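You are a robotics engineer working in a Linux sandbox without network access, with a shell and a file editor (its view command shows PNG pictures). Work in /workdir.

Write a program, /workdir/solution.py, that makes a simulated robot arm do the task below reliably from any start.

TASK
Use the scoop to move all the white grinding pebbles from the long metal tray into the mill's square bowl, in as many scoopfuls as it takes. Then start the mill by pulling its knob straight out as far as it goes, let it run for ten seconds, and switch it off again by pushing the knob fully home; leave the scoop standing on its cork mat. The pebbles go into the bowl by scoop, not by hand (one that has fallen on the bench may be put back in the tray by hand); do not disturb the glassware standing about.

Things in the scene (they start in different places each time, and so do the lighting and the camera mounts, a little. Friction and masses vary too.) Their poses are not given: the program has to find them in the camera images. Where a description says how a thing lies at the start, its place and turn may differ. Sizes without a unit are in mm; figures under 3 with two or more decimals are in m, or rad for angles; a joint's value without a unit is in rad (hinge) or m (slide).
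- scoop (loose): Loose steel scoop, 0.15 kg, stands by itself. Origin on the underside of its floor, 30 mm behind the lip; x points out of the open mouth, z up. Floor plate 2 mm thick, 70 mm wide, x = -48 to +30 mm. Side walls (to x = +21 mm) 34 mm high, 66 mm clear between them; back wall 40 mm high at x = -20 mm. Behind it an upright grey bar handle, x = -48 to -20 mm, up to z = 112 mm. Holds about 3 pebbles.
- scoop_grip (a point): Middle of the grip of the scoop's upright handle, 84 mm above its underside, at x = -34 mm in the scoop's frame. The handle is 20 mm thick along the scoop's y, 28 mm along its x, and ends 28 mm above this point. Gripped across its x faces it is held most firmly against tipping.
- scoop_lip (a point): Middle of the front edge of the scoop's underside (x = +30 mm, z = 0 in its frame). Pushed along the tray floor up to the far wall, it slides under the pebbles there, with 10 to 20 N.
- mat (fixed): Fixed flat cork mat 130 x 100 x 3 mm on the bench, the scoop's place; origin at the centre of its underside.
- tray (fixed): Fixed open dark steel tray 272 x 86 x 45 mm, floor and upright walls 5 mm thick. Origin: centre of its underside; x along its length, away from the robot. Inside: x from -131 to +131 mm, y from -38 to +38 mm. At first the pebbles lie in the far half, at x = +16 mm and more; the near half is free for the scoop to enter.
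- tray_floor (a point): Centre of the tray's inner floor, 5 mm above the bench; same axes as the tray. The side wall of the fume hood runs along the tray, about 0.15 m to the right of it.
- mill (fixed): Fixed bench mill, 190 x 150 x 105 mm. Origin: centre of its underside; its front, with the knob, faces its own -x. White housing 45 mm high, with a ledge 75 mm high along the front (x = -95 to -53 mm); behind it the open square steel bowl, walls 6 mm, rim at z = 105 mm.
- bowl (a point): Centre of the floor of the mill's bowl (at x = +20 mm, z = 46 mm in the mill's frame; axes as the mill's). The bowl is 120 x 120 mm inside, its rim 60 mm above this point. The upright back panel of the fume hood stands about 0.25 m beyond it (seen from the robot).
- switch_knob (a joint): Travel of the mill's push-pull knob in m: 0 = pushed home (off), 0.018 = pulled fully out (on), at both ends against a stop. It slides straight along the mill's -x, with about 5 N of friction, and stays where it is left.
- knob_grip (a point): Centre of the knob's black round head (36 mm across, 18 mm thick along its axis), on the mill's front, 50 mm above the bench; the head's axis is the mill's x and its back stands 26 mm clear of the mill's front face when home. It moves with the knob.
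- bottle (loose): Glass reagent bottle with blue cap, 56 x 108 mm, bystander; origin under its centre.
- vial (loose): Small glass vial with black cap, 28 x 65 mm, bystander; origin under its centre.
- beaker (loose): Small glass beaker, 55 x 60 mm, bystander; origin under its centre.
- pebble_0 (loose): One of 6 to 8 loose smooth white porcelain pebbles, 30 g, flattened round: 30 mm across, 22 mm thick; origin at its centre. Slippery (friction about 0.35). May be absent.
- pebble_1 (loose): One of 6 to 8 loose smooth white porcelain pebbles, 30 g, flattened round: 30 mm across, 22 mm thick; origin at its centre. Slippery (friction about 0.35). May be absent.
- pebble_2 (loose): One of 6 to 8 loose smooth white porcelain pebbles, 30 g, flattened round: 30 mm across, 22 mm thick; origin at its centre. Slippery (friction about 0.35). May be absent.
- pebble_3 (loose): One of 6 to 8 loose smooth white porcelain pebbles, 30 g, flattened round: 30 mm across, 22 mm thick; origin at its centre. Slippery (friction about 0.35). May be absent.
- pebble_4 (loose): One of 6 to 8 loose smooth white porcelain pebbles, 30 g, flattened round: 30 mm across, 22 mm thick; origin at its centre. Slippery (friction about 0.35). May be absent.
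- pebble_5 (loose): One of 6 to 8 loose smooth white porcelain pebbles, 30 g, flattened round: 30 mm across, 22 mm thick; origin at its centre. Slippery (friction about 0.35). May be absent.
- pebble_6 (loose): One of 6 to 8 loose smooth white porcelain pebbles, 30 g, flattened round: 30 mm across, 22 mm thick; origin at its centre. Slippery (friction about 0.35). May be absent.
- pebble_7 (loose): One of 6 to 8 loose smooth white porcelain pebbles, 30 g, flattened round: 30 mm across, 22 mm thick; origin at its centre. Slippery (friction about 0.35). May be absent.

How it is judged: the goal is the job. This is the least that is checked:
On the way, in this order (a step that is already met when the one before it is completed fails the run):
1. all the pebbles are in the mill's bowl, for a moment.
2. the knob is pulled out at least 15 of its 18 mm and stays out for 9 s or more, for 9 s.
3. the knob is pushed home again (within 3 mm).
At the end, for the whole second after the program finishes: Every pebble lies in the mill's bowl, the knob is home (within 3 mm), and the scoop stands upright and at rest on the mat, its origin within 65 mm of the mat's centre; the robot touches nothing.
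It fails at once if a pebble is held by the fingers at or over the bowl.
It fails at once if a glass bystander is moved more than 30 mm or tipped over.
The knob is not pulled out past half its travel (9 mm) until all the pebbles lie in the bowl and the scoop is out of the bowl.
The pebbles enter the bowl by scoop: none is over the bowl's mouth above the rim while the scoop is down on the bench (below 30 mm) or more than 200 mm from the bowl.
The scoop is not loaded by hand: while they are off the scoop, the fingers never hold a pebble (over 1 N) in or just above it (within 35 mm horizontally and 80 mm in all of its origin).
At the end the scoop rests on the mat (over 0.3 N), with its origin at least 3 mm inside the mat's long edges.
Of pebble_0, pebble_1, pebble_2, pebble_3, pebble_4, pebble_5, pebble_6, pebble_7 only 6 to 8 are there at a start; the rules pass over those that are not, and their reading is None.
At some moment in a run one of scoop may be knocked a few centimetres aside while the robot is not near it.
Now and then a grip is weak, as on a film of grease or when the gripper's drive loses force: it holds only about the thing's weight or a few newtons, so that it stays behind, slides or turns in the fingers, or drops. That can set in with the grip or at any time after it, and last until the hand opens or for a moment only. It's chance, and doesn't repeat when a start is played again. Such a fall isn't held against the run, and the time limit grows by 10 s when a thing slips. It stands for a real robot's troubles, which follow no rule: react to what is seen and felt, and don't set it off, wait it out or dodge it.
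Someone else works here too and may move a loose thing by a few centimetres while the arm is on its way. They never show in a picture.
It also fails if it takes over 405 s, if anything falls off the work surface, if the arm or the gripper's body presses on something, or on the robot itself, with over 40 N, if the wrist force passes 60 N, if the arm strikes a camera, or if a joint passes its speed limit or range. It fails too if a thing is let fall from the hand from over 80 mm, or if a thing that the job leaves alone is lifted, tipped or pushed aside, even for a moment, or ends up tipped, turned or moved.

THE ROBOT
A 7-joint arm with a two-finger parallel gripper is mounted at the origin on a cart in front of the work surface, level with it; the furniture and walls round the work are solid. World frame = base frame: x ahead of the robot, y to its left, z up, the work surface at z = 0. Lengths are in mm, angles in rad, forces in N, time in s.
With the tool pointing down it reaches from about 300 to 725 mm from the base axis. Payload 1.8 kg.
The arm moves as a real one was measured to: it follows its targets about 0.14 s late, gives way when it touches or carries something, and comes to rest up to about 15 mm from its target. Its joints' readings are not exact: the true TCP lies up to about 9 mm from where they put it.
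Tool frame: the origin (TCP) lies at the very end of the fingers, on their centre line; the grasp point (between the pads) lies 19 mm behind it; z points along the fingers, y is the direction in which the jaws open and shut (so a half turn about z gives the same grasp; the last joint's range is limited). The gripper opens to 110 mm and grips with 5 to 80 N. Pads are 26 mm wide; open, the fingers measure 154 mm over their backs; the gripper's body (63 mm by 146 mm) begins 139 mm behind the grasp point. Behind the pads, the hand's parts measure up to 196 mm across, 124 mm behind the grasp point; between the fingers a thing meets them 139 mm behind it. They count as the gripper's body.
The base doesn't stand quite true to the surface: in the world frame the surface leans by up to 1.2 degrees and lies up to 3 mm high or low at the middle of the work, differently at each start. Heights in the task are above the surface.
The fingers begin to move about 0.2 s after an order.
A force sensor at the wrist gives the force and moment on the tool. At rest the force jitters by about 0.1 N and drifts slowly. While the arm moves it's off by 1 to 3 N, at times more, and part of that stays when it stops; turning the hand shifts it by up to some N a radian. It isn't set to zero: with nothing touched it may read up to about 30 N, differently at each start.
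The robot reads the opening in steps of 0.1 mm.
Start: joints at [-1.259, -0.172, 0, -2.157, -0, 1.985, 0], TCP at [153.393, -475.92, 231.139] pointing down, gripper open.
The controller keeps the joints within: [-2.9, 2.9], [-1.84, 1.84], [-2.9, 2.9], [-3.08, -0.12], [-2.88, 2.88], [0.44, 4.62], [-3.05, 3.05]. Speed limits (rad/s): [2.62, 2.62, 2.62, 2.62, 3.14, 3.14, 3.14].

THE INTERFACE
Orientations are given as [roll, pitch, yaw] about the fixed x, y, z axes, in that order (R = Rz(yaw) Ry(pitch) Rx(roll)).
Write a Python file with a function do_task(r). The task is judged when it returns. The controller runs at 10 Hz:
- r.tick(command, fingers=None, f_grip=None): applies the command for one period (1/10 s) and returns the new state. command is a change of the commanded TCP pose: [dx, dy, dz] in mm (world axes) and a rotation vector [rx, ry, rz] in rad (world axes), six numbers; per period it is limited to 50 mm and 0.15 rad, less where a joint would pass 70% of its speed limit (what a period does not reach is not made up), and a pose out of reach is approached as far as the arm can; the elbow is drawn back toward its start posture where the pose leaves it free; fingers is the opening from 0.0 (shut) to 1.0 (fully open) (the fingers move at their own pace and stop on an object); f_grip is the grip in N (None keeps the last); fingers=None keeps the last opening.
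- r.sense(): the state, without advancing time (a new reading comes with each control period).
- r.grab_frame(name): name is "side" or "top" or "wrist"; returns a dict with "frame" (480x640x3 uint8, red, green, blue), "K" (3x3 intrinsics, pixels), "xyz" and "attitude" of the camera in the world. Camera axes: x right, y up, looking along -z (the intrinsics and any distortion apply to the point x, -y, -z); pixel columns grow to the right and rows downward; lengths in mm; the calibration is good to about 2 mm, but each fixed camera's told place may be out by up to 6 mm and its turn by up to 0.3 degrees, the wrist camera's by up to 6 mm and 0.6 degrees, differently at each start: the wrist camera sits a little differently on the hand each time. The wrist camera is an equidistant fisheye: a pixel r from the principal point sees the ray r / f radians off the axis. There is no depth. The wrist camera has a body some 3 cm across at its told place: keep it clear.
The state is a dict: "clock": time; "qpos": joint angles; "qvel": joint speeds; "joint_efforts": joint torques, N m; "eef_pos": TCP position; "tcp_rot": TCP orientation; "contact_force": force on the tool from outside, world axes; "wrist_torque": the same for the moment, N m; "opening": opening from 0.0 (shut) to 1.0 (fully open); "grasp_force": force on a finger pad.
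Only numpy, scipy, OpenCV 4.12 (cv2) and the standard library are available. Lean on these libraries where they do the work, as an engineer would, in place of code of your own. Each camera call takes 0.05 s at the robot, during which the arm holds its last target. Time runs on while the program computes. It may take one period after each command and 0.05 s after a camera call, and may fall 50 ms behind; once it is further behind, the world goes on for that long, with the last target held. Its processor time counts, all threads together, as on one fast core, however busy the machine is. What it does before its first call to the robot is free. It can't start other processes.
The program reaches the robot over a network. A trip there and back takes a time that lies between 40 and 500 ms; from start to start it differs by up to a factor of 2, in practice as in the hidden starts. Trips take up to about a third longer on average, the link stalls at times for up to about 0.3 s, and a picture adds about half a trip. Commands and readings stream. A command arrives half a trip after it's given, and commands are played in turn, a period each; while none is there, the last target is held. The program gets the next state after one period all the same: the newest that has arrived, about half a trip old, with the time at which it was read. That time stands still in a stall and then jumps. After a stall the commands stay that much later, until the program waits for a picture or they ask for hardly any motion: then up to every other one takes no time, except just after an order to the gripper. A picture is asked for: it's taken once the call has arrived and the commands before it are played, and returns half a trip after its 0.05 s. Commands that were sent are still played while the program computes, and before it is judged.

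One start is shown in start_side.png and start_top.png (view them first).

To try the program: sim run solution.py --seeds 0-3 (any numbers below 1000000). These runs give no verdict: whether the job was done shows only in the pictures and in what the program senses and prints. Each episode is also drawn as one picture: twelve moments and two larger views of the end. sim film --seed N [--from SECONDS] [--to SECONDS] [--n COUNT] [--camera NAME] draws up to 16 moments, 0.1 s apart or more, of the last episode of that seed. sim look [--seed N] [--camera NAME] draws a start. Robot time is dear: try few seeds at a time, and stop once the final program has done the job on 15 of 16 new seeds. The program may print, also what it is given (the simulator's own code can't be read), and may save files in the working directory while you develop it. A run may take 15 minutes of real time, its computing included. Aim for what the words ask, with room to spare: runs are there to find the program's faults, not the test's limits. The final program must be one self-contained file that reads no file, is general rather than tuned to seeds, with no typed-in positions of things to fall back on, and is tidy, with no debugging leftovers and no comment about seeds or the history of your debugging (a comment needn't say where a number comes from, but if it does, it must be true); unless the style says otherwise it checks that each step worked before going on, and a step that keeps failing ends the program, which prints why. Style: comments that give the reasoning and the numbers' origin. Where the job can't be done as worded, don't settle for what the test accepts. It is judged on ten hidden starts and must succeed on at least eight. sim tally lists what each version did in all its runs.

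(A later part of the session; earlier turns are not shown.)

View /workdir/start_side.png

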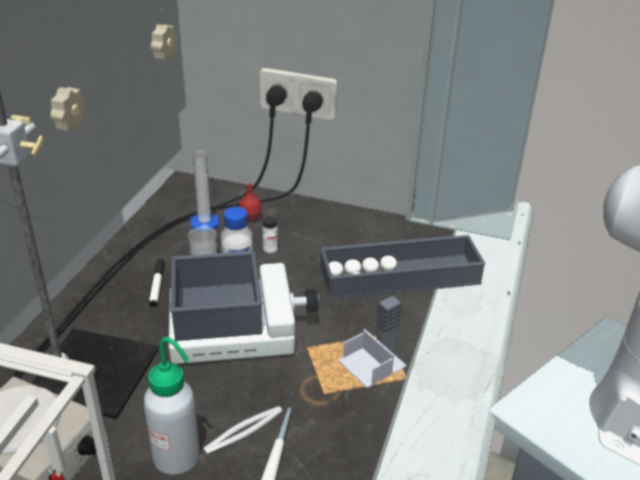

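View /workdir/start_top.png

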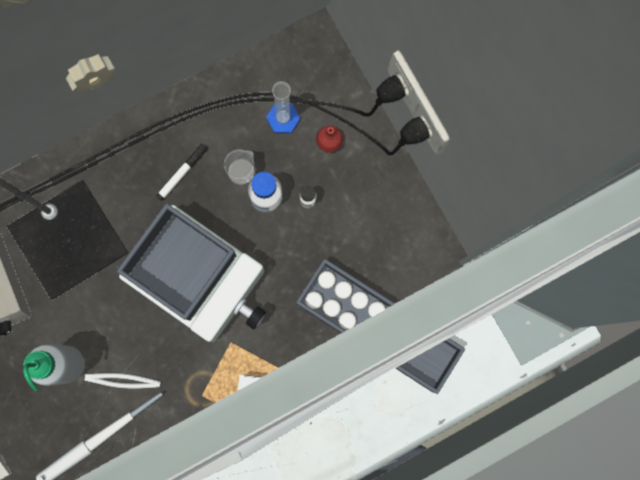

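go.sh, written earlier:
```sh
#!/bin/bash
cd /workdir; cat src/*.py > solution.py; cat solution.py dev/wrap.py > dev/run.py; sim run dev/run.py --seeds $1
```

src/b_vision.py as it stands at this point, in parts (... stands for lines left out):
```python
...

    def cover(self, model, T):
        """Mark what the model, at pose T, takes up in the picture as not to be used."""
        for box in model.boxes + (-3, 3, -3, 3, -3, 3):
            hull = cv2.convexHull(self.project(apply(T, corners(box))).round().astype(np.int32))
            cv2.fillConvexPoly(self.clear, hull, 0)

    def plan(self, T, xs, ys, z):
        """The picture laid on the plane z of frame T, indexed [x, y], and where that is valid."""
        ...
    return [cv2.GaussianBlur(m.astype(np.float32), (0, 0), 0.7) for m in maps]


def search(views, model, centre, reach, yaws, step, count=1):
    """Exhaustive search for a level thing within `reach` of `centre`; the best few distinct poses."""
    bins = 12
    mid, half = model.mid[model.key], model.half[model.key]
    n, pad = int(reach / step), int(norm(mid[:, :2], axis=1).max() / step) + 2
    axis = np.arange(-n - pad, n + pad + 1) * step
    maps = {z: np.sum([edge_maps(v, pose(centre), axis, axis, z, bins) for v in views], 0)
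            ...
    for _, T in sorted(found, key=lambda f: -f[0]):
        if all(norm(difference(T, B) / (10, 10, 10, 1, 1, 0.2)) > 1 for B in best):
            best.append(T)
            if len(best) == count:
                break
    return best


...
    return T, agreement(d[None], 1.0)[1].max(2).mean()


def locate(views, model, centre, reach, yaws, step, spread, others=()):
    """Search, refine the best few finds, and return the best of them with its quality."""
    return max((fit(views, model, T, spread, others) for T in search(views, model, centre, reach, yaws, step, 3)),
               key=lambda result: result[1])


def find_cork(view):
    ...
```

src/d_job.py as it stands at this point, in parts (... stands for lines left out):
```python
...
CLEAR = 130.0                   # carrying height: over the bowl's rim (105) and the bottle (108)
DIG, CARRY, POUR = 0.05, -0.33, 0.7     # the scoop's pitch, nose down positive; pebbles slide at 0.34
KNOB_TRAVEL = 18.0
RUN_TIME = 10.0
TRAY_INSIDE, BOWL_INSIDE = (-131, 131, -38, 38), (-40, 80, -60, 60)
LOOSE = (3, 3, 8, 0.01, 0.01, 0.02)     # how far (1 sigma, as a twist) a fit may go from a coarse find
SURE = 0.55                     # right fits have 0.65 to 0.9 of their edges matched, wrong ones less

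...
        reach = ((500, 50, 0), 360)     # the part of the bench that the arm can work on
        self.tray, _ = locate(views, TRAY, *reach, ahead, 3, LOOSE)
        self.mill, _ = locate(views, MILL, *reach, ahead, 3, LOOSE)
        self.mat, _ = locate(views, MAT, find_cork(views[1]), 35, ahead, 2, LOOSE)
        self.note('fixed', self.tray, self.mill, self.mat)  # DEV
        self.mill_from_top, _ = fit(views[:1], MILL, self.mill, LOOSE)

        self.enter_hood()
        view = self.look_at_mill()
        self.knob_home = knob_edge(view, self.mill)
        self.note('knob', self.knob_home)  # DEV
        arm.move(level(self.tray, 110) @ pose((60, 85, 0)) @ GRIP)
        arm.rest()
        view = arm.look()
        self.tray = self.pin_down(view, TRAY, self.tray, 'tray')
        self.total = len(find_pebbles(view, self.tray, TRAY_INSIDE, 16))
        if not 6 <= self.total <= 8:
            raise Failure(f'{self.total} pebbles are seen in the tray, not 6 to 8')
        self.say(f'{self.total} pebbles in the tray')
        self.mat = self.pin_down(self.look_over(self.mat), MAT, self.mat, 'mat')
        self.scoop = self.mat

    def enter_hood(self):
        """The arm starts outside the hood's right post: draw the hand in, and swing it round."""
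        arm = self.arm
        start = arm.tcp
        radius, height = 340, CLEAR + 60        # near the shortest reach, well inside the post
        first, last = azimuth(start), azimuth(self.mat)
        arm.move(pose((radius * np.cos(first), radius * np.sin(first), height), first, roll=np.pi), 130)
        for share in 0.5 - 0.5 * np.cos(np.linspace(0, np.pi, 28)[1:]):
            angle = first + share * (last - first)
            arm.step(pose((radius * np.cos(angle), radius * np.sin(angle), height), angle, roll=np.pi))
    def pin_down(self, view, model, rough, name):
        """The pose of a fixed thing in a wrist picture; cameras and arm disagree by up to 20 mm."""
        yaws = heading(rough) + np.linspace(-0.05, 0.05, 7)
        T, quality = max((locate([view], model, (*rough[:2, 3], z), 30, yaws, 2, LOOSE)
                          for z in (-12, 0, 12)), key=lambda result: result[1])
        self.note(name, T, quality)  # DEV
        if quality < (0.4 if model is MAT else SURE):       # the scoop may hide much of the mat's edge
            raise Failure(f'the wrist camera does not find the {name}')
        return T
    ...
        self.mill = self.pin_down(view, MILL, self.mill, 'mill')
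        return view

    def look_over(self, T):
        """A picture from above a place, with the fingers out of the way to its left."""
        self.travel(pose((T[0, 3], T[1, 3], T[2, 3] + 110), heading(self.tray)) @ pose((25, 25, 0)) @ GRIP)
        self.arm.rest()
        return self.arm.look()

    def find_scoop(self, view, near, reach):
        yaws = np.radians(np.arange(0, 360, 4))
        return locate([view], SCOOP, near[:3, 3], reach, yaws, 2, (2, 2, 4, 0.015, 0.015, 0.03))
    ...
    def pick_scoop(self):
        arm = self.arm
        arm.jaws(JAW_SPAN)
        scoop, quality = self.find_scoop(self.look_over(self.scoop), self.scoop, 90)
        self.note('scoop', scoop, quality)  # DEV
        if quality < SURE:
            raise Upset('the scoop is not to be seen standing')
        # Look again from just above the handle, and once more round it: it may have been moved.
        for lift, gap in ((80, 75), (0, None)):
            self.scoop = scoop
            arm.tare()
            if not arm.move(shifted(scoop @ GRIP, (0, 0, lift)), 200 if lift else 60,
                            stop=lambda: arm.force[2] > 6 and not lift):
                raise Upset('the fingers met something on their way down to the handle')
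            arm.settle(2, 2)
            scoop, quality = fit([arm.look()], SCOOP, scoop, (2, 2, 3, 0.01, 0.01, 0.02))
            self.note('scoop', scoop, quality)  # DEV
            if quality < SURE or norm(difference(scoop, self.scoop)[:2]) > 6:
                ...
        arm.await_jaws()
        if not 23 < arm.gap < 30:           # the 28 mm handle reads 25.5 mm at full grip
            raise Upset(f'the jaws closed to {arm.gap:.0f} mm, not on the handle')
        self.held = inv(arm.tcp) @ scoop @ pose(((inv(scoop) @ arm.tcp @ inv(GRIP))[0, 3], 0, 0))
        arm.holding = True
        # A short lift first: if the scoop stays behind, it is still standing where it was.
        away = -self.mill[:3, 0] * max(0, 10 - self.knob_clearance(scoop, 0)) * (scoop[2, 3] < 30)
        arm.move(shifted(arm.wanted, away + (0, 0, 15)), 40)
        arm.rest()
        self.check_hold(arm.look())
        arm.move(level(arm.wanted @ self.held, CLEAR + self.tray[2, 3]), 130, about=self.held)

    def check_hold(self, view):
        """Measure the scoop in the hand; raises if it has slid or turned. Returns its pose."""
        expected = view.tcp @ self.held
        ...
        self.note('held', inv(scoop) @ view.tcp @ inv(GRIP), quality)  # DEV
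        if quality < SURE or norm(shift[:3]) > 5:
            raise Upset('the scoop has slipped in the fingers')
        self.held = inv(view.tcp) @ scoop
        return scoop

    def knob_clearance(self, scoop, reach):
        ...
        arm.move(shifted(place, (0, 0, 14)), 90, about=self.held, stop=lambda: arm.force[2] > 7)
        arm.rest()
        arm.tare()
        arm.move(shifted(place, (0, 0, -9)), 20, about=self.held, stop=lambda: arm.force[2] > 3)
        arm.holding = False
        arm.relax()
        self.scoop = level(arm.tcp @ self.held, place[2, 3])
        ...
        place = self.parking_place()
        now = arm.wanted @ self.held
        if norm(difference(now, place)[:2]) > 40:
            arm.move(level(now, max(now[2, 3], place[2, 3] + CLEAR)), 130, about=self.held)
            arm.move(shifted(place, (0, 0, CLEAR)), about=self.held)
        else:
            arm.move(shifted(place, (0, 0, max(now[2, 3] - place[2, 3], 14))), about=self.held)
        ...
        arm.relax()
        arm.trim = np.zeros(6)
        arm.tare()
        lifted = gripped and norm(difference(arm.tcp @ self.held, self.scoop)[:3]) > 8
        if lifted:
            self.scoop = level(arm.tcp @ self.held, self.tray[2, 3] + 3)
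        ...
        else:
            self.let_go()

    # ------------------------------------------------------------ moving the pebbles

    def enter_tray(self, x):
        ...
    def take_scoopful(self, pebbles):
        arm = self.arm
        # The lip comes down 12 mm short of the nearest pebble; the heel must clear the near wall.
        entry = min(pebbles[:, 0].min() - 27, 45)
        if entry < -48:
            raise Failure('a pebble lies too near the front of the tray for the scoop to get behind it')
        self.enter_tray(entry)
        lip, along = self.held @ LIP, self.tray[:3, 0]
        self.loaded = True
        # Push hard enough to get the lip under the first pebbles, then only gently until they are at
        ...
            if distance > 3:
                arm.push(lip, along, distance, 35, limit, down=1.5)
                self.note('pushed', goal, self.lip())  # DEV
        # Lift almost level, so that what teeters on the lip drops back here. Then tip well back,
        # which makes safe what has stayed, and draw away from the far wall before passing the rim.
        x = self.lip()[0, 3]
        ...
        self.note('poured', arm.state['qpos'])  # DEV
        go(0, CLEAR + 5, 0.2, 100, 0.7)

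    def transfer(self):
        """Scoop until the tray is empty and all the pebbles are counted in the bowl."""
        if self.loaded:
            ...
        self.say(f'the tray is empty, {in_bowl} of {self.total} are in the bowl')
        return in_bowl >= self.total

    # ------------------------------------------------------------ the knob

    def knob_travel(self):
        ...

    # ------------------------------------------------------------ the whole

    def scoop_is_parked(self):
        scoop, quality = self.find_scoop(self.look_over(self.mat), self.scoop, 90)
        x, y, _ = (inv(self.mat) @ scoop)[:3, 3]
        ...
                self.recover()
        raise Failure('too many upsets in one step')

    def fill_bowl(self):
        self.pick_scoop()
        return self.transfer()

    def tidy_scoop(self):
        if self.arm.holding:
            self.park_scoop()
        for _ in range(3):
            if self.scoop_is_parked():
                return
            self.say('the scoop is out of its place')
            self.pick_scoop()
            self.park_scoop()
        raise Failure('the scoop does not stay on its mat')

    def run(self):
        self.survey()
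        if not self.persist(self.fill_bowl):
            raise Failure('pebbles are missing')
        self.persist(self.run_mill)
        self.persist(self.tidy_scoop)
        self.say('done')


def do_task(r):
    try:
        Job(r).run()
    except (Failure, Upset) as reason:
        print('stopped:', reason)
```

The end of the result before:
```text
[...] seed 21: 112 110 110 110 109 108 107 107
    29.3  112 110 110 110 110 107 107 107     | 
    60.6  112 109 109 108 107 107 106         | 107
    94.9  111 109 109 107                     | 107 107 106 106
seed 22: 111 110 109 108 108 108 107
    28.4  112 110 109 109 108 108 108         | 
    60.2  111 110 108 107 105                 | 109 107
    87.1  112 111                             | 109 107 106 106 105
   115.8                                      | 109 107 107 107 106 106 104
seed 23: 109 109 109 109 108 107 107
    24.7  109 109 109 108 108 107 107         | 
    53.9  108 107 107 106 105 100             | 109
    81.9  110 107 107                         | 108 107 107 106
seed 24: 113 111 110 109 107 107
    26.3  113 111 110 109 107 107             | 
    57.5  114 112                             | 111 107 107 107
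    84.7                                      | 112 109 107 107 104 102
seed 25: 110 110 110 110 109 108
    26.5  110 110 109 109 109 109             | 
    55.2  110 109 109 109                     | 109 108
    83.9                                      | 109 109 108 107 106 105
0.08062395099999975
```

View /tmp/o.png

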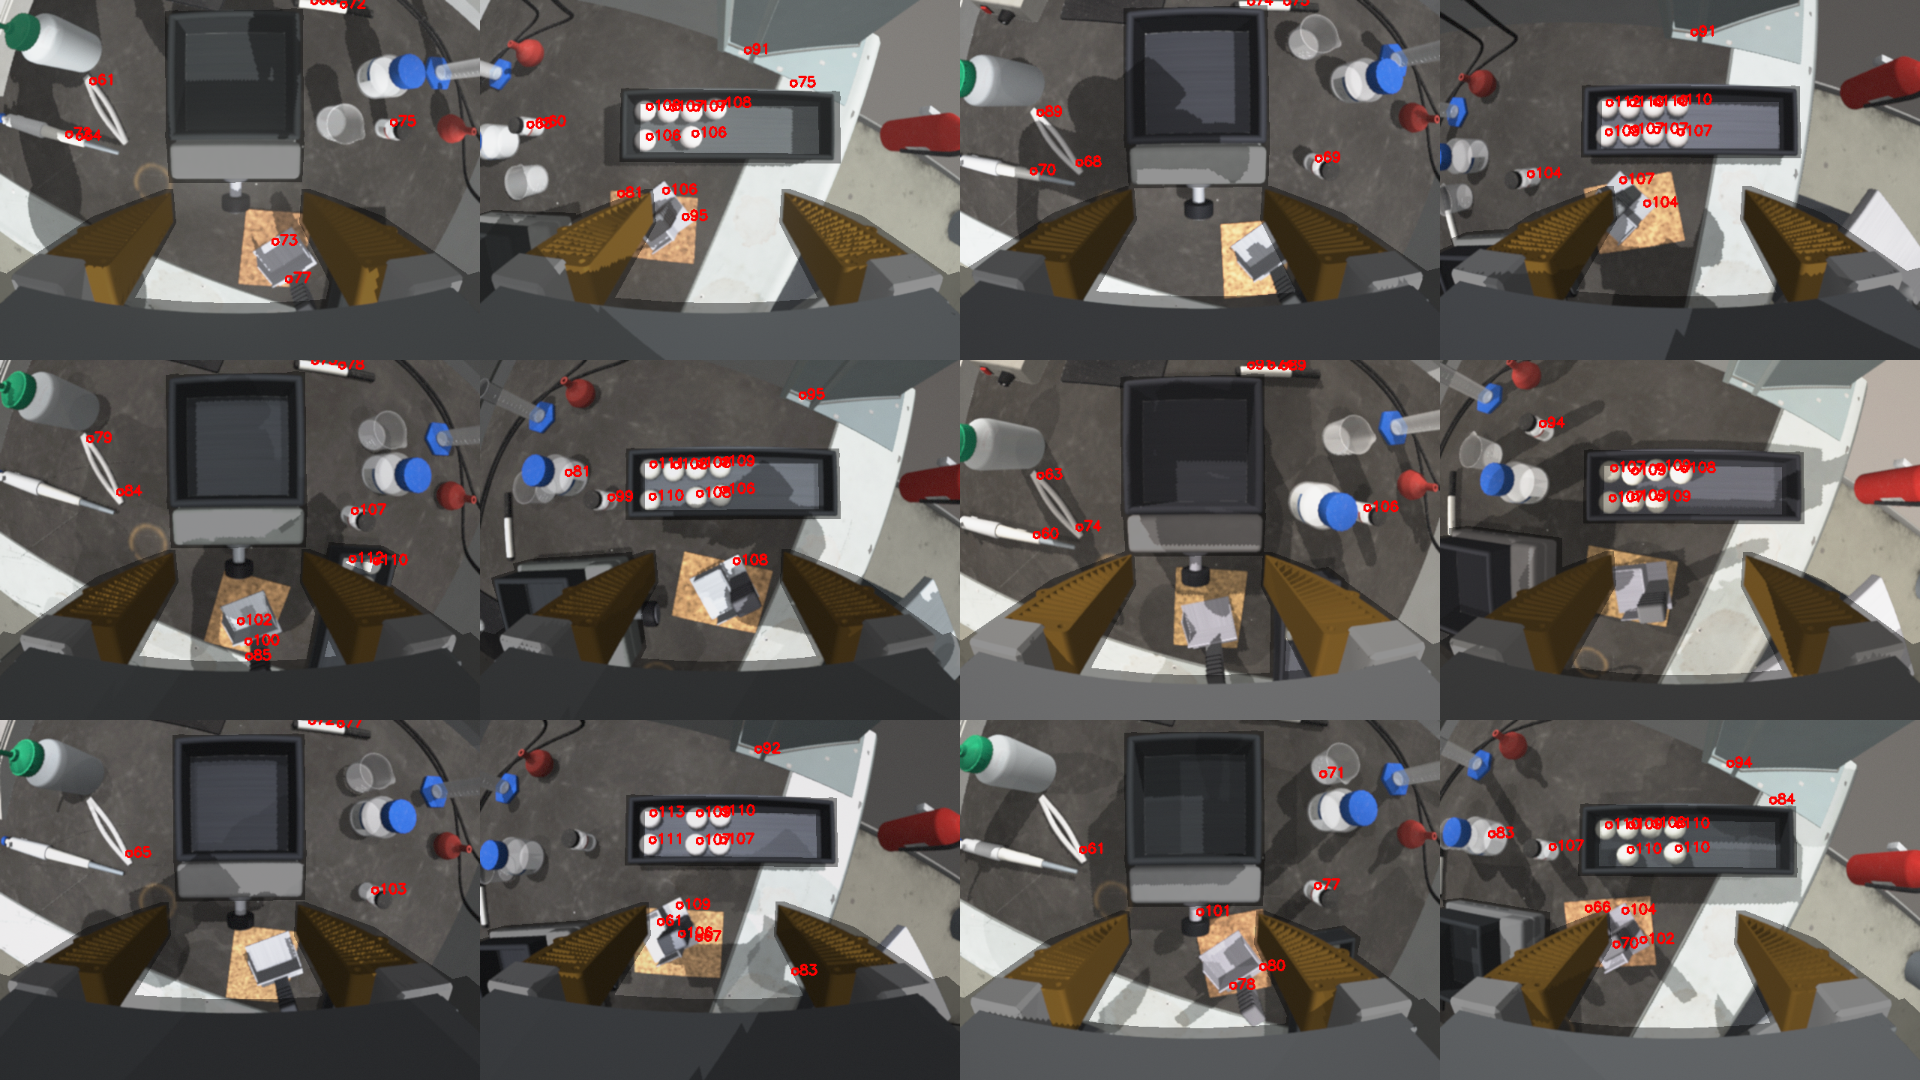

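```bash
cd /workdir; python3 - <<'E'
def sub(s,a,b):
    assert s.count(a)==1,(s.count(a),a)
    return s.replace(a,b)
s=open('src/b_vision.py').read()
s=sub(s,'''def search(views, model, centre, reach, yaws, step, count=1):
    """Exhaustive search for a level thing within `reach` of `centre`; the best few distinct poses."""
    bins = 12
    mid, half = model.mid[model.key], model.half[model.key]
''','''def search(views, model, centre, reach, yaws, step, tilt):
    """Exhaustive search over place and yaw for a thing with a given tilt; the best distinct poses."""
    bins = 12
    mid, half = apply(tilt, model.mid[model.key]), apply(tilt, model.half[model.key])
    mid[:, 2] = np.round(mid[:, 2] / 4) * 4             # few heights, so few maps
''')
s=sub(s,'''            if len(best) == count:
                break
    return best''','''            if len(best) == 4:
                break
    return [T @ tilt for T in best]''')
s=sub(s,'''def locate(views, model, centre, reach, yaws, step, spread, others=()):
    """Search, refine the best few finds, and return the best of them with its quality."""
    return max((fit(views, model, T, spread, others) for T in search(views, model, centre, reach, yaws, step, 3)),
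               key=lambda result: result[1])
''','''def best_of(fits):
    return max(fits, key=lambda pose_and_quality: pose_and_quality[1])


def locate(views, model, centre, reach, yaws, step, spread, tilt=np.eye(4)):
    """Search, refine the best few finds, and return the best of them with its quality."""
    return best_of(fit(views, model, T, spread) for T in search(views, model, centre, reach, yaws, step, tilt))
''')
s=sub(s,'''        for box in model.boxes + (-3, 3, -3, 3, -3, 3):
            hull = cv2.convexHull(self.project(apply(T, corners(box))).round().astype(np.int32))
            cv2.fillConvexPoly(self.clear, hull, 0)
''','''        points = np.concatenate([corners(box) for box in model.boxes + (-3, 3, -3, 3, -3, 3)])
        cv2.fillConvexPoly(self.clear, cv2.convexHull(self.project(apply(T, points)).round().astype(np.int32)), 0)
''')
s+='''def freest_heading(view, place, headings):
    """Of the given headings for a hand at `place`, the one with most bare bench under its fingers."""
    around, valid = view.plan(place, np.arange(-120, 120.0, 3), np.arange(-120, 120.0, 3), 0)
    bench = np.median(around[valid], 0)

    def clutter(yaw):
        # Open round a pebble, the fingers reach 55 mm to either side at the height of the glassware.
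        ys = np.r_[-55:-18, 18:55]
        image, seen = view.plan(place @ pose(yaw=yaw), np.arange(-16, 17.0), ys, 0)
        odd = (image.max(2) > 1.5 * bench.max()) | ~seen
        return (odd * (70 - abs(ys))).mean() / 35

    return min(((clutter(yaw), yaw) for yaw in headings))


'''
open('src/b_vision.py','w').write(s)

s=open('src/d_job.py').read()
s=sub(s,'''        self.mat, _ = locate(views, MAT, find_cork(views[1]), 35, ahead, 2, LOOSE)
''','''        self.mat = pose(find_cork(views[1]))
''')
a=s.index("        self.enter_hood()");b=s.index("    def enter_hood")
s=s[:a]+'''        self.enter_hood()
        mill_view = self.look_at_mill()
        self.knob_home = knob_edge(mill_view, self.mill)
        tray_view = self.look_at_tray()
        self.tray = self.pin_down(tray_view, TRAY, self.tray, 'tray')
        self.total = len(find_pebbles(tray_view, self.tray, TRAY_INSIDE, 16))
        if not 6 <= self.total <= 8:
            raise Failure(f'{self.total} pebbles are seen in the tray, not 6 to 8')
        self.say(f'{self.total} pebbles in the tray')

        bench = (self.tray[2, 3] + self.mill[2, 3]) / 2
        self.mat[2, 3] = bench
        mat_view = self.look_over(self.mat)
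        yaws = heading(self.tray) + np.radians(np.arange(-90, 90, 2.5))
        self.mat, quality = locate([mat_view], MAT, self.mat[:3, 3], 60, yaws, 2, (3, 3, 5, 0.01, 0.01, 0.02))
        self.note('mat', self.mat, quality)  # DEV
        if quality < SURE or np.ptp([T[2, 3] for T in (self.mat, self.tray, self.mill)]) > 16:
            raise Failure('mat, tray and mill are not found standing on one bench')
        self.scoop = self.mat @ pose((0, 0, 3))
        # What looks like a pebble on the bench now (the vial, a pen) is not to be taken for one later.
        self.decoys = [p for view in (mill_view, tray_view, mat_view) for p in self.white_spots(view, 0.4)]

'''+s[b:]
s=sub(s,'''        T, quality = max((locate([view], model, (*rough[:2, 3], z), 30, yaws, 2, LOOSE)
                          for z in (-12, 0, 12)), key=lambda result: result[1])
''','''        T, quality = best_of(locate([view], model, (*rough[:2, 3], z), 30, yaws, 2, LOOSE) for z in (-10, 2, 14))
''')
s=sub(s,"if quality < (0.4 if model is MAT else SURE):       # the scoop may hide much of the mat's edge","if quality < SURE:")
s=sub(s,'''    def look_over(self, T):''','''    def look_at_tray(self):
        return self.look_over(self.tray @ pose((35, 60, 0)))

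    def look_over(self, T):''')
a=s.index("    def find_scoop");b=s.index("    def count")
s=s[:a]+'''    def find_scoop(self):
        """The scoop, near where it was last known to be: on the bench or, after a fall, on something."""
        view = self.look_over(self.scoop)
        yaws = np.radians(np.arange(0, 360, 4))

        def attempt(z, tilt, slack):
            centre = (*self.scoop[:2, 3], self.mat[2, 3] + z)
            return locate([view], SCOOP, centre, 100, yaws, 2, (2, 2, 4 + 60 * slack, slack, slack, 0.03), tilt)

        scoop, quality = attempt(3, np.eye(4), 0.015)
        if quality < 0.7:
            # On pebbles, the tray's rim or the bowl's floor it is higher, and may lean by half a radian.
            tilts = [np.eye(4)] + [twist((0, 0, 0, k * np.cos(a), k * np.sin(a), 0))
                                   for k, n in ((0.22, 4), (0.45, 8)) for a in np.arange(n) * 2 * np.pi / n]
            scoop, quality = best_of([(scoop, quality)] + [attempt(z, tilt, 0.06)
                                                           for z in (15, 40, 65) for tilt in tilts])
        self.note('scoop', scoop, quality)  # DEV
        if quality < 0.62:
            raise Upset('the scoop is not to be seen standing')
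        return scoop

    def white_spots(self, view, least):
        """World places of things that look like pebbles on the open bench in a wrist picture."""
        view.cover(TRAY, self.tray)
        view.cover(MILL, self.mill)
        foot = pose((*view.eye[:2], self.mat[2, 3]))
        return [apply(foot, (x, y, 0)) for x, y in find_pebbles(view, foot, (-260, 260, -260, 260), 11, least)]

'''+s[b:]
s=sub(s,'''        scoop, quality = self.find_scoop(self.look_over(self.scoop), self.scoop, 90)
        self.note('scoop', scoop, quality)  # DEV
        if quality < SURE:
            raise Upset('the scoop is not to be seen standing')
''','''        scoop = self.find_scoop()
''')
s=sub(s,"arm.move(shifted(scoop @ GRIP, (0, 0, lift)), 200 if lift else 60,","arm.move(scoop @ pose((0, 0, lift)) @ GRIP, 200 if lift else 60,")
s=sub(s,"scoop, (2, 2, 3, 0.01, 0.01, 0.02))","scoop, (2, 2, 3, 0.02, 0.02, 0.02))")
s=sub(s,'''        self.held = inv(arm.tcp) @ scoop @''','''        # Closing has centred the handle between the pads; the other coordinates stay as they were seen.
        self.held = inv(arm.tcp) @ scoop @''')
s=sub(s,'''        away = -self.mill[:3, 0] * max(0, 10 - self.knob_clearance(scoop, 0)) * (scoop[2, 3] < 30)
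''','''        # It also draws the scoop out from under the knob, should it have been knocked there.
        away = -self.mill[:3, 0] * np.clip(6 - self.knob_clearance(scoop, 0), 0, 30) * (scoop[2, 3] < 30)
''')
s=sub(s,'''        arm.move(level(arm.wanted @ self.held, CLEAR + self.tray[2, 3]), 130, about=self.held)
''','''        self.raise_scoop()

    def raise_scoop(self):
        now = self.arm.wanted @ self.held
        self.arm.move(level(now, max(now[2, 3], self.mat[2, 3] + CLEAR)), 130, 0.5, about=self.held)
''')
s=sub(s,"            arm.move(level(now, max(now[2, 3], place[2, 3] + CLEAR)), 130, about=self.held)\n","            self.raise_scoop()\n")
s=sub(s,'''        arm.move(shifted(place, (0, 0, -9)), 20, about=self.held, stop=lambda: arm.force[2] > 3)
''','''        arm.move(shifted(place, (0, 0, -16)), 14, about=self.held, stop=lambda: arm.force[2] > 2.5)
''')
a=s.index("        lifted = gripped and");b=s.index("    # ------------------------------------------------------------ moving the pebbles")
s=s[:a]+'''        scoop = arm.tcp @ self.held
        x, y, z = (inv(self.tray) @ scoop)[:3, 3]
        if not gripped or norm(difference(scoop, self.scoop)[:3]) < 8:      # it is still where it stood
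            self.let_go()
        elif arm.gap < EMPTY_GAP:
            # It has fallen. Look for it from high enough to clear its handle even in the bowl.
            self.scoop = level(scoop, self.mat[2, 3] + 65)
            self.let_go()
        elif abs(y) < 5 and abs(x) < 110 and z < 70:
            self.set_down(self.tray @ pose((np.clip(x, -80, 97), 0, 5)))
        else:
            self.park_scoop()

'''+s[b:]
s=sub(s,'''        entry = min(pebbles[:, 0].min() - 27, 45)
        if entry < -48:
            raise Failure('a pebble lies too near the front of the tray for the scoop to get behind it')
        self.enter_tray(entry)
''','''        self.enter_tray(np.clip(pebbles[:, 0].min() - 27, -49, 60))
''')
s=sub(s,"down=1.5","down=3")
a=s.index("        # Lift almost level");b=s.index("    def pour")
s=s[:a]+'''        # Back off with the lip only a little raised: what teeters on it drops back gently and cannot
        # roll under the scoop. Tipping well back then makes safe what has stayed.
        x = self.lip()[0, 3] - 18
        arm.move(self.tray @ pose((x, 0, 13), pitch=-0.04), 22, 0.15, about=lip)
        arm.wait(2)
        arm.move(self.tray @ pose((x - 78, 0, 12), pitch=CARRY), 50, 0.3, about=self.held @ HEEL)
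        arm.move(self.tray @ pose((x - 78, 0, 30), pitch=CARRY), 50, about=self.held @ HEEL)
        arm.rest()
        self.check_hold(arm.look(), update=False)
        arm.move(self.tray @ pose((x - 78, 0, CLEAR), pitch=CARRY), 100, about=self.held @ HEEL)

'''+s[b:]
s=sub(s,"def check_hold(self, view):","def check_hold(self, view, update=True):")
s=sub(s,'''        self.held = inv(view.tcp) @ scoop
        return scoop''','''        if update:
            self.held = inv(view.tcp) @ scoop
        return scoop''')
a=s.index("    def transfer");b=s.index("    # ------------------------------------------------------------ the knob")
s=s[:a]+'''    def fill_bowl(self):
        """Scoop until the tray is empty and all the pebbles are counted in the bowl."""
        self.pick_scoop()
        if self.loaded:
            self.pour()
        shaken = False
        for _ in range(12):
            pebbles, in_bowl = self.count()
            self.say(f'{len(pebbles)} in the tray, {in_bowl} in the bowl')
            self.note('pebbles', pebbles)  # DEV
            if len(pebbles) and pebbles[:, 0].min() > NEAREST:
                self.take_scoopful(pebbles)
                self.pour()
            elif not len(pebbles) and in_bowl >= self.total:
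                return
            elif not len(pebbles) and not shaken:
                shaken = True
                self.pour(POUR + 0.15)      # one may be wedged in the pan
            else:
                self.park_scoop()
                if not self.gather():
                    if self.count_closely() >= self.total:
                        return
                    raise Failure('pebbles are missing and are not found within reach on the bench')
                self.pick_scoop()
        raise Failure('the tray does not get empty')

    def count_closely(self):
        """The number in the bowl as seen from just over it, where heaped pebbles show best."""
        counts = []
        for y in (-25, 25):
            self.travel(self.mill @ pose((-60, y, 160), roll=np.pi))
            self.arm.rest()
            counts.append(len(find_pebbles(self.arm.look(), self.mill, BOWL_INSIDE, 60, 0.35)))
        return max(counts)

    # ------------------------------------------------------------ stray pebbles

    def gather(self):
        """Put pebbles that the scoop cannot reach back into the far half of the tray; whether any were."""
        moved = 0
        for x, y in find_pebbles(self.look_at_tray(), self.tray, TRAY_INSIDE, 16):
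            if x <= NEAREST:
                moved += self.put_back(self.tray @ pose((x, y, 5)), heading(self.tray) - np.pi / 2)
        for look in (self.look_at_tray, self.look_at_mill, lambda: self.look_over(self.mat)):
            view = look()
            view.cover(SCOOP, self.scoop)
            for spot in self.white_spots(view, 0.8):
                # Further to the right of the tray than this, the hand would meet the hood's wall.
                reachable = 330 < norm(spot[:2]) < 715 and apply(inv(self.tray), spot)[1] > -85
                if reachable and all(norm(spot - decoy) > 22 for decoy in self.decoys):
                    moved += self.fetch(pose(spot))
        return moved > 0

    def fetch(self, spot):
        """Check from straight above that a spot is a pebble with room round it, and put it back."""
        view = self.look_over(spot)
        view.cover(SCOOP, self.scoop)
        near = [p for p in self.white_spots(view, 0.95) if norm(p - spot[:3, 3]) < 15]
        if not near:
            return False
        clutter, yaw = freest_heading(view, pose(near[0]), azimuth(spot) + np.radians(np.arange(-75, 106, 10)))
        self.note('stray', near[0], clutter, yaw)  # DEV
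        return clutter < 0.2 and self.put_back(pose(near[0]), yaw)

    def put_back(self, spot, yaw):
        """Pick up the pebble lying at `spot` with the hand at heading `yaw`; whether that worked."""
        arm = self.arm
        grasp = pose(spot[:3, 3] + (0, 0, 4), yaw, roll=np.pi)
        self.travel(shifted(grasp, (0, 0, CLEAR)))
        arm.jaws(46)
        arm.settle(1, 3)
        arm.tare()
        arm.move(shifted(grasp, (0, 0, 25)), 60, stop=lambda: arm.force[2] > 4)
        arm.move(grasp, 20, stop=lambda: arm.force[2] > 3)
        arm.relax()
        arm.jaws(0, 15)
        arm.await_jaws()
        arm.move(shifted(arm.wanted, (0, 0, CLEAR + 20)), 100)
        caught = arm.gap > EMPTY_GAP
        self.note('caught', arm.gap)  # DEV
        if caught:
            # By way of the mat, so that it is never in the fingers over the bowl; jaws along the tray.
            drop = self.tray @ pose((40, 0, 33), -np.pi / 2, roll=np.pi)
            if apply(inv(self.mill), spot[:3, 3])[1] > 0:
                arm.move(shifted(self.mill @ pose((-190, 110, 0), roll=np.pi), (0, 0, CLEAR + 25)))
            arm.move(shifted(drop, (0, 0, CLEAR)))
            arm.settle(2, 2)
            arm.tare()
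            arm.move(drop, 60)
            arm.move(shifted(drop, (0, 0, -22)), 20, stop=lambda: arm.force[2] > 2)
            arm.relax()
            self.say('a stray pebble is back in the tray')
        arm.jaws(44)
        arm.await_jaws()
        arm.move(shifted(arm.wanted, (0, 0, CLEAR if caught else 0)), 120)
        arm.jaws(JAW_SPAN)
        return caught

'''+s[b:]
s=sub(s,"RUN_TIME = 10.0\n","RUN_TIME = 10.0\nNEAREST = -30.0                 # tray x of a pebble behind which the 78 mm scoop just fits in the tray\n")
a=s.index("    def scoop_is_parked");b=s.index("def do_task")
s=s[:a]+'''    def tidy_scoop(self):
        """See that the scoop stands near the middle of its mat, clear of the knob; else put it there."""
        if self.arm.holding:
            self.park_scoop()
        for _ in range(3):
            self.scoop = self.find_scoop()
            on_mat = inv(self.mat) @ self.scoop
            self.note('parked', on_mat)  # DEV
            if abs(on_mat[0, 3]) < 30 and abs(on_mat[1, 3]) < 24 and on_mat[2, 2] > 0.99:
                return
            self.say('the scoop is out of its place')
            self.pick_scoop()
            self.park_scoop()
        raise Failure('the scoop does not stay on its mat')

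    def persist(self, step):
        """Run a step until it gets through without an upset."""
        for _ in range(6):
            try:
                return step()
            except Upset as upset:
                self.say(upset)
                self.recover()
        raise Failure('too many upsets in one step')

    def run(self):
        self.survey()
        for step in (self.fill_bowl, self.run_mill, self.tidy_scoop):
            self.persist(step)
        self.say('done')


'''+s[b:]
open('src/d_job.py','w').write(s)
E
cat > dev/sum.sh <<'E'
#!/bin/bash
cut -c1-170 $1 | grep -v -e ' scoop \[' -e poured -e ' tray \[' -e fixed -e drawn -e printed -e 'knob gap' -e arrived -e ' mill \['
E
chmod +x dev/sum.sh; dev/go.sh 21,23,24,26 > /tmp/run2.txt; dev/sum.sh /tmp/run2.txt
```

```text
seed 21: stopped at 405.01 s: out of time (405.01 s, 1.41 s of it while the program computed)
  peaks (forces smoothed over 0.04 s; joint_speed as a share of its limit): {'wrist_N': 9.27, 'joint_speed': 0.36}
     11.9 s: 8 pebbles in the tray
          14.2 mat [437.2 123.   10.8  -0.    0.   50.8] 0.93
          26.0 held [-0.2 -0.5 -0.1 -0.   0.2  0.1] 0.91
     29.4 s: 8 in the tray, 0 in the bowl
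          29.4 pebbles [[115.0, -23.0], [18.0, -23.0], [50.0, -22.0], [83.0, -22.0], [117.0, 17.0], [83.0, 15.0], [51.0, 15.0], [19.0, 19.0]]
          33.3 held [-0.1 -1.3  0.1 -1.6  0.2 -0.3] 0.89
          38.7 down [-2.1 -1.   5.  -0.1  2.   0.1] [-0.57, 0.14, 4.76]
          43.0 pushed 41.03 [44.9  2.6  4.5  0.2  2.6  0.3]
          45.0 pushed 62.03 [47.9  3.9  4.3  0.4  3.   0.4]
          48.9 held [ 0.2 -1.3 -0.6 -1.4 -0.  -0.4] 0.84
     60.9 s: 7 in the tray, 1 in the bowl
          60.9 pebbles [[120.0, -21.0], [61.0, -24.0], [120.0, 24.0], [90.0, -20.0], [64.0, 6.0], [32.0, 22.0], [93.0, 11.0]]
          64.7 held [ 0.1 -1.4  0.1 -1.6  0.1 -0.5] 0.9
          71.1 down [13.  -0.6  4.9 -0.3  2.   0.3] [-0.71, -0.3, 5.53]
          75.7 pushed 49.01 [48.   4.   4.6  0.3  2.9  0.5]
          76.4 pushed 70.01 [40.5  0.8  4.7  0.1  2.9  0.2]
          80.5 held [ 0.4 -1.4  0.2 -1.7 -0.1 -0.6] 0.86
     92.8 s: 7 in the tray, 1 in the bowl
          92.8 pebbles [[120.0, -21.0], [61.0, -24.0], [120.0, 24.0], [90.0, -20.0], [38.0, 22.0], [64.0, 5.0], [93.0, 11.0]]
          96.6 held [ 0.2 -1.4 -0.1 -1.6  0.  -0.6] 0.88
          103.1 down [18.3  0.1  5.3 -0.2  2.1  0.4] [-0.64, 0.19, 4.75]
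          107.9 pushed 49.85 [48.7  4.   4.7  0.3  3.   0.7]
          108.6 pushed 70.85 [41.6  1.4  4.8  0.1  2.9  0.4]
          112.7 held [ 0.5 -1.3 -0.5 -1.5 -0.2 -0.6] 0.87
    124.8 s: 7 in the tray, 1 in the bowl
          124.8 pebbles [[120.0, -21.0], [61.0, -24.0], [120.0, 24.0], [90.0, -20.0], [64.0, 5.0], [38.0, 22.0], [93.0, 11.0]]
          128.6 held [ 0.2 -1.3 -0.3 -1.6  0.  -0.6] 0.89
          135.0 down [19.  -0.7  5.3 -0.4  2.   0.3] [-0.97, 0.05, 5.92]
          139.6 pushed 49.85 [48.7  3.9  4.8  0.3  3.   0.7]
          140.4 pushed 70.85 [40.9  1.3  4.8  0.1  2.9  0.3]
          144.5 held [ 0.6 -1.3 -0.7 -1.4 -0.2 -0.7] 0.84
    156.7 s: 7 in the tray, 1 in the bowl
          156.7 pebbles [[120.0, -21.0], [61.0, -24.0], [120.0, 25.0], [90.0, -20.0], [64.0, 6.0], [39.0, 22.0], [93.0, 11.0]]
          160.6 held [ 0.4 -1.4 -0.7 -1.7  0.  -0.8] 0.9
          166.3 down [19.7 -1.1  5.7 -0.4  2.   0.6] [-0.68, 0.18, 5.85]
          170.9 pushed 49.51 [48.3  4.1  4.7  0.2  3.   0.9]
          171.7 pushed 70.51 [40.7  1.2  4.8  0.1  3.   0.6]
          175.9 held [ 0.6 -1.3 -0.8 -1.5 -0.2 -0.8] 0.86
    188.3 s: 7 in the tray, 1 in the bowl
          188.3 pebbles [[120.0, -20.0], [61.0, -24.0], [120.0, 25.0], [90.0, -20.0], [64.0, 6.0], [38.0, 22.0], [93.0, 11.0]]
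          192.3 held [ 0.4 -1.4 -0.7 -1.6 -0.  -0.9] 0.9
          198.7 down [19.1 -1.1  5.7 -0.4  1.9  0.2] [-1.17, 0.18, 6.61]
          203.5 pushed 49.51 [48.2  4.   4.8  0.2  2.9  0.6]
          204.2 pushed 70.51 [40.5  1.1  4.8  0.1  2.9  0.2]
          208.3 held [ 0.6 -1.3 -1.1 -1.5 -0.2 -0.8] 0.87
    220.3 s: 7 in the tray, 1 in the bowl
          220.3 pebbles [[120.0, -20.0], [61.0, -24.0], [120.0, 25.0], [90.0, -20.0], [64.0, 6.0], [38.0, 22.0], [93.0, 11.0]]
          224.2 held [ 0.5 -1.3 -0.9 -1.6 -0.  -0.9] 0.89
          230.3 down [17.9  0.3  5.9 -0.2  2.1  0.2] [-0.59, -0.12, 4.39]
          234.9 pushed 49.51 [48.3  3.9  4.8  0.2  3.   0.7]
          235.6 pushed 70.51 [41.4  1.6  4.8  0.1  2.9  0.3]
          239.7 held [ 0.6 -1.4 -0.5 -1.7 -0.2 -0.9] 0.85
    251.9 s: 7 in the tray, 1 in the bowl
          251.9 pebbles [[120.0, -20.0], [61.0, -24.0], [120.0, 25.0], [90.0, -20.0], [64.0, 6.0], [37.0, 22.0], [93.0, 11.0]]
          255.7 held [ 0.5 -1.4 -1.1 -1.6 -0.  -1. ] 0.91
          263.1 down [17.1  0.5  6.1 -0.2  2.2  0.3] [-0.85, 0.12, 4.42]
          267.6 pushed 49.51 [48.3  4.   4.8  0.2  3.   0.8]
          268.3 pushed 70.51 [41.2  1.7  4.8  0.1  3.   0.4]
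          272.4 held [ 0.7 -1.3 -1.3 -1.5 -0.2 -0.9] 0.86
    284.4 s: 7 in the tray, 1 in the bowl
          284.4 pebbles [[119.0, -20.0], [61.0, -24.0], [120.0, 25.0], [90.0, -20.0], [64.0, 6.0], [37.0, 22.0], [93.0, 11.0]]
          288.2 held [ 0.5 -1.4 -1.2 -1.6 -0.  -1. ] 0.91
          294.4 down [17.2  0.4  6.3 -0.2  2.1  0.3] [-0.77, -0.07, 4.63]
          299.0 pushed 49.51 [48.7  4.   4.9  0.2  3.   0.8]
          299.7 pushed 70.51 [41.2  1.8  4.8  0.2  3.   0.4]
          303.8 held [ 0.7 -1.3 -1.7 -1.4 -0.2 -1. ] 0.86
    315.9 s: 7 in the tray, 1 in the bowl
          315.9 pebbles [[119.0, -20.0], [61.0, -24.0], [120.0, 25.0], [90.0, -20.0], [64.0, 6.0], [37.0, 22.0], [93.0, 11.0]]
          319.8 held [ 0.5 -1.4 -1.1 -1.6 -0.1 -1. ] 0.91
          325.2 down [17.4 -0.9  6.3 -0.4  2.1  0.6] [-1.72, 0.41, 7.7]
          330.0 pushed 49.51 [48.2  4.1  4.9  0.2  3.   1. ]
          330.7 pushed 70.51 [40.7  1.4  4.9  0.1  3.   0.6]
          334.8 held [ 0.7 -1.4 -0.8 -1.5 -0.3 -0.9] 0.85
    346.8 s: 7 in the tray, 1 in the bowl
          346.8 pebbles [[119.0, -20.0], [61.0, -24.0], [120.0, 25.0], [90.0, -20.0], [64.0, 6.0], [39.0, 22.0], [93.0, 10.0]]
          350.6 held [ 0.5 -1.3 -1.2 -1.6 -0.  -1. ] 0.91
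          356.7 down [19.6 -0.8  6.5 -0.3  2.   0.2] [-1.43, 0.19, 6.5]
          361.5 pushed 49.91 [48.6  4.   4.9  0.2  3.   0.8]
          362.2 pushed 70.91 [40.9  1.6  4.9  0.1  2.9  0.3]
          366.3 held [ 0.7 -1.3 -1.3 -1.5 -0.2 -0.9] 0.86
    378.3 s: 7 in the tray, 1 in the bowl
          378.3 pebbles [[119.0, -20.0], [61.0, -24.0], [119.0, 25.0], [90.0, -20.0], [64.0, 6.0], [38.0, 23.0], [93.0, 10.0]]
          382.1 held [ 0.5 -1.4 -1.1 -1.6 -0.  -1. ] 0.89
          387.6 down [17.8  0.1  6.3 -0.3  2.2  0.6] [-0.86, -0.09, 4.82]
          392.4 pushed 50.57 [49.2  4.1  4.9  0.2  3.1  1.1]
          393.1 pushed 71.57 [42.   2.1  4.8  0.1  3.1  0.7]
          397.2 held [ 0.7 -1.3 -1.5 -1.4 -0.2 -0.9] 0.86
seed 23: ran (146.92 s, 2.01 s of it while the program computed)
  peaks (forces smoothed over 0.04 s; joint_speed as a share of its limit): {'wrist_N': 15.33, 'joint_speed': 0.37}; upsets: ['scoop knocked at 95.9 s']
     11.1 s: 7 pebbles in the tray
          13.6 mat [403.1 190.2   8.2  -0.   -0.   43.5] 0.91
          22.0 held [-0.   0.3 -0.4 -0.3 -0.2 -0.5] 0.83
     25.4 s: 7 in the tray, 0 in the bowl
          25.4 pebbles [[83.0, -17.0], [83.0, 18.0], [51.0, 19.0], [51.0, -23.0], [18.0, -18.0], [115.0, -23.0], [115.0, 19.0]]
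          28.9 held [ 0.1  0.3 -0.8 -0.4 -0.2 -0.6] 0.77
          35.2 down [-4.9 -2.5  1.8 -0.5  2.4  0.3] [-0.81, -0.61, 4.96]
          38.6 pushed 42.63 [45.5  0.2  4.9  0.2  2.8 -0. ]
          40.8 pushed 63.63 [69.2 -0.2  5.2 -0.1  2.3  0.2]
          44.8 held [ 0.2  0.5 -1.4  0.2 -0.4 -0.5] 0.71
     56.1 s: 4 in the tray, 3 in the bowl
          56.1 pebbles [[93.0, -7.0], [91.0, 23.0], [122.0, -22.0], [123.0, 21.0]]
          59.4 held [ 0.4  0.3 -1.4 -0.4 -0.3 -0.6] 0.72
          64.4 down [62.6 -2.3  4.1 -0.3  2.5  0. ] [-0.48, -0.09, 3.29]
          67.1 pushed 101.07 [99.7  0.6  4.9  0.3  2.8 -0. ]
          69.0 pushed 122.07 [121.    1.    4.9   0.4   2.8  -0.1]
          72.8 held [ 0.4  0.6 -2.1  0.4 -0.6 -0.4] 0.82
     83.9 s: 0 in the tray, 7 in the bowl
          83.9 pebbles []
          90.5 set [ 1.7 -2.1  1.2 -0.2 -0.4  0. ] [-1.72, -0.68, 5.96]
          94.4 parked [ 1.8 -2.   4.5 -0.2  1.1 -0.6]
    109.5 s: the knob is 17.8 mm out
    121.7 s: the knob is -0.2 mm out
          127.0 parked [-43.3  37.    3.2   0.1   0.5  -5.7]
    127.0 s: the scoop is out of its place
          134.9 held [ 0.1  0.7  1.3 -1.5 -0.9  0.2] 0.83
          141.6 set [-1.5  4.5  2.8  0.3  0.   0.3] [-1.62, -0.64, 6.02]
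          145.4 parked [-2.   8.1  3.3 -0.3  0.5  1. ]
    145.4 s: done
    KEY 388.93
seed 24: ran (152.33 s, 2.03 s of it while the program computed)
  peaks (forces smoothed over 0.04 s; joint_speed as a share of its limit): {'wrist_N': 7.55, 'joint_speed': 0.41}; upsets: ['scoop knocked at 136.8 s']
     11.1 s: 6 pebbles in the tray
          13.2 mat [402.5 146.2   5.5   0.   -0.1  45.5] 0.91
          22.7 held [-0.2 -0.4  0.3  0.7  0.   0.4] 0.89
     25.6 s: 6 in the tray, 0 in the bowl
          25.6 pebbles [[116.0, -22.0], [117.0, 17.0], [17.0, -22.0], [50.0, -20.0], [18.0, 18.0], [50.0, 18.0]]
          29.3 held [-0.1 -1.1  0.1 -0.7 -0.   0.2] 0.87
          35.5 down [-3.2 -1.6  4.3 -0.5  2.3  0.2] [-1.41, -0.02, 5.75]
          41.6 pushed 71.02 [76.6 -1.   6.7 -0.3  2.6  0.1]
          43.7 pushed 92.02 [92.3 -0.8  7.  -0.4  2.6  0.2]
          47.5 held [ 0.1 -1.  -1.  -0.4 -0.1  0.1] 0.82
     59.3 s: 4 in the tray, 2 in the bowl
          59.3 pebbles [[120.0, -24.0], [121.0, 9.0], [91.0, -12.0], [89.0, 19.0]]
          62.8 held [-0.1 -1.4 -0.7 -1.2  0.1 -0. ] 0.86
          67.8 down [60.1 -2.   8.3 -0.2  2.7  0. ] [-3.52, 0.07, 7.94]
          71.4 pushed 102.72 [101.5   3.7   5.8   0.4   3.3   0.3]
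          72.1 pushed 123.72 [101.3   0.8   6.    0.2   2.7   0.1]
          76.5 held [ 0.2 -1.1 -1.7 -0.4 -0.1 -0.1] 0.81
     87.9 s: 2 in the tray, 4 in the bowl
          87.9 pebbles [[118.0, -24.0], [119.0, 6.0]]
          91.4 held [ 0.2 -1.1 -2.2 -0.4  0.   0. ] 0.88
          96.6 down [60.2 -2.4  9.3 -0.3  2.8 -0.1] [-3.43, 0.32, 8.57]
          100.3 pushed 131.0 [130.   -1.6   6.3   0.    3.2  -0. ]
          104.6 held [ 0.3 -1.1 -2.4 -0.5 -0.1 -0.2] 0.87
    116.3 s: 0 in the tray, 4 in the bowl
          116.3 pebbles []
    127.3 s: 0 in the tray, 4 in the bowl
          127.3 pebbles []
          133.8 set [ 3.  -4.8  3.5 -0.6 -0.7  0. ] [-2.12, -0.73, 7.0]
    stopped: pebbles are missing and are not found within reach on the bench
    KEY 396.70
seed 26: ran (158.6 s, 2.05 s of it while the program computed)
  peaks (forces smoothed over 0.04 s; joint_speed as a share of its limit): {'wrist_N': 17.09, 'joint_speed': 0.38}; upsets: ['scoop knocked at 101.5 s']
     11.5 s: 7 pebbles in the tray
          14.0 mat [400.8 191.9   4.1   0.   -0.   58.7] 0.98
          24.4 held [-0.1  0.8  1.4  0.8  0.  -0.1] 0.89
     28.0 s: 7 in the tray, 0 in the bowl
          28.0 pebbles [[115.0, -23.0], [51.0, -24.0], [17.0, -23.0], [82.0, -23.0], [17.0, 17.0], [50.0, 21.0], [84.0, 20.0]]
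          32.1 held [-0.1  1.   0.8  1.3 -0.   0. ] 0.77
          36.5 down [-9.3 -3.2  3.7 -0.6  2.8  0.1] [-2.67, 0.37, 7.96]
          40.1 pushed 41.03 [41.8  0.   4.6  0.1  2.9  0.1]
          42.2 pushed 62.03 [64.9  0.4  4.6  0.1  2.9  0.1]
          46.4 held [-0.   1.3 -0.1  1.5 -0.2  0.1] 0.73
     58.0 s: 4 in the tray, 3 in the bowl
          58.0 pebbles [[119.0, -21.0], [101.0, 23.0], [88.0, -19.0], [67.0, 22.0]]
          61.9 held [ 0.   1.1  0.3  1.5 -0.   0.1] 0.83
          68.2 down [40.9 -3.9  4.7 -0.5  2.7  0.1] [-2.94, 0.02, 8.87]
          72.1 pushed 101.02 [106.7   1.4   4.9   0.4   2.6  -0.1]
          74.2 pushed 122.02 [121.3   0.6   5.    0.3   2.9  -0. ]
          78.4 held [ 0.1  1.2 -0.5  1.4 -0.1 -0.1] 0.69
     89.7 s: 0 in the tray, 7 in the bowl
          89.7 pebbles []
          95.8 set [ 0.1 -3.1  1.3 -0.3 -0.1  0.1] [-1.68, -0.88, 6.48]
          99.8 parked [-4.8 -3.4  2.3  0.   0.5  0.4]
    115.8 s: the knob is 17.5 mm out
    128.3 s: the knob is -0.5 mm out
          133.9 parked [  0.9 -50.3   4.    1.2  -0.   -2. ]
    133.9 s: the scoop is out of its place
          145.8 held [ 0.1  0.4  2.5 -3.4 -0.  -0.6] 0.83
          152.8 set [ 2.7  4.4  0.7  0.1 -0.3  0.1] [-2.44, -0.18, 7.07]
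          157.0 parked [-2.6  4.   3.   0.1 -0.8  0.1]
    157.0 s: done
    KEY 399.05
4 run
```

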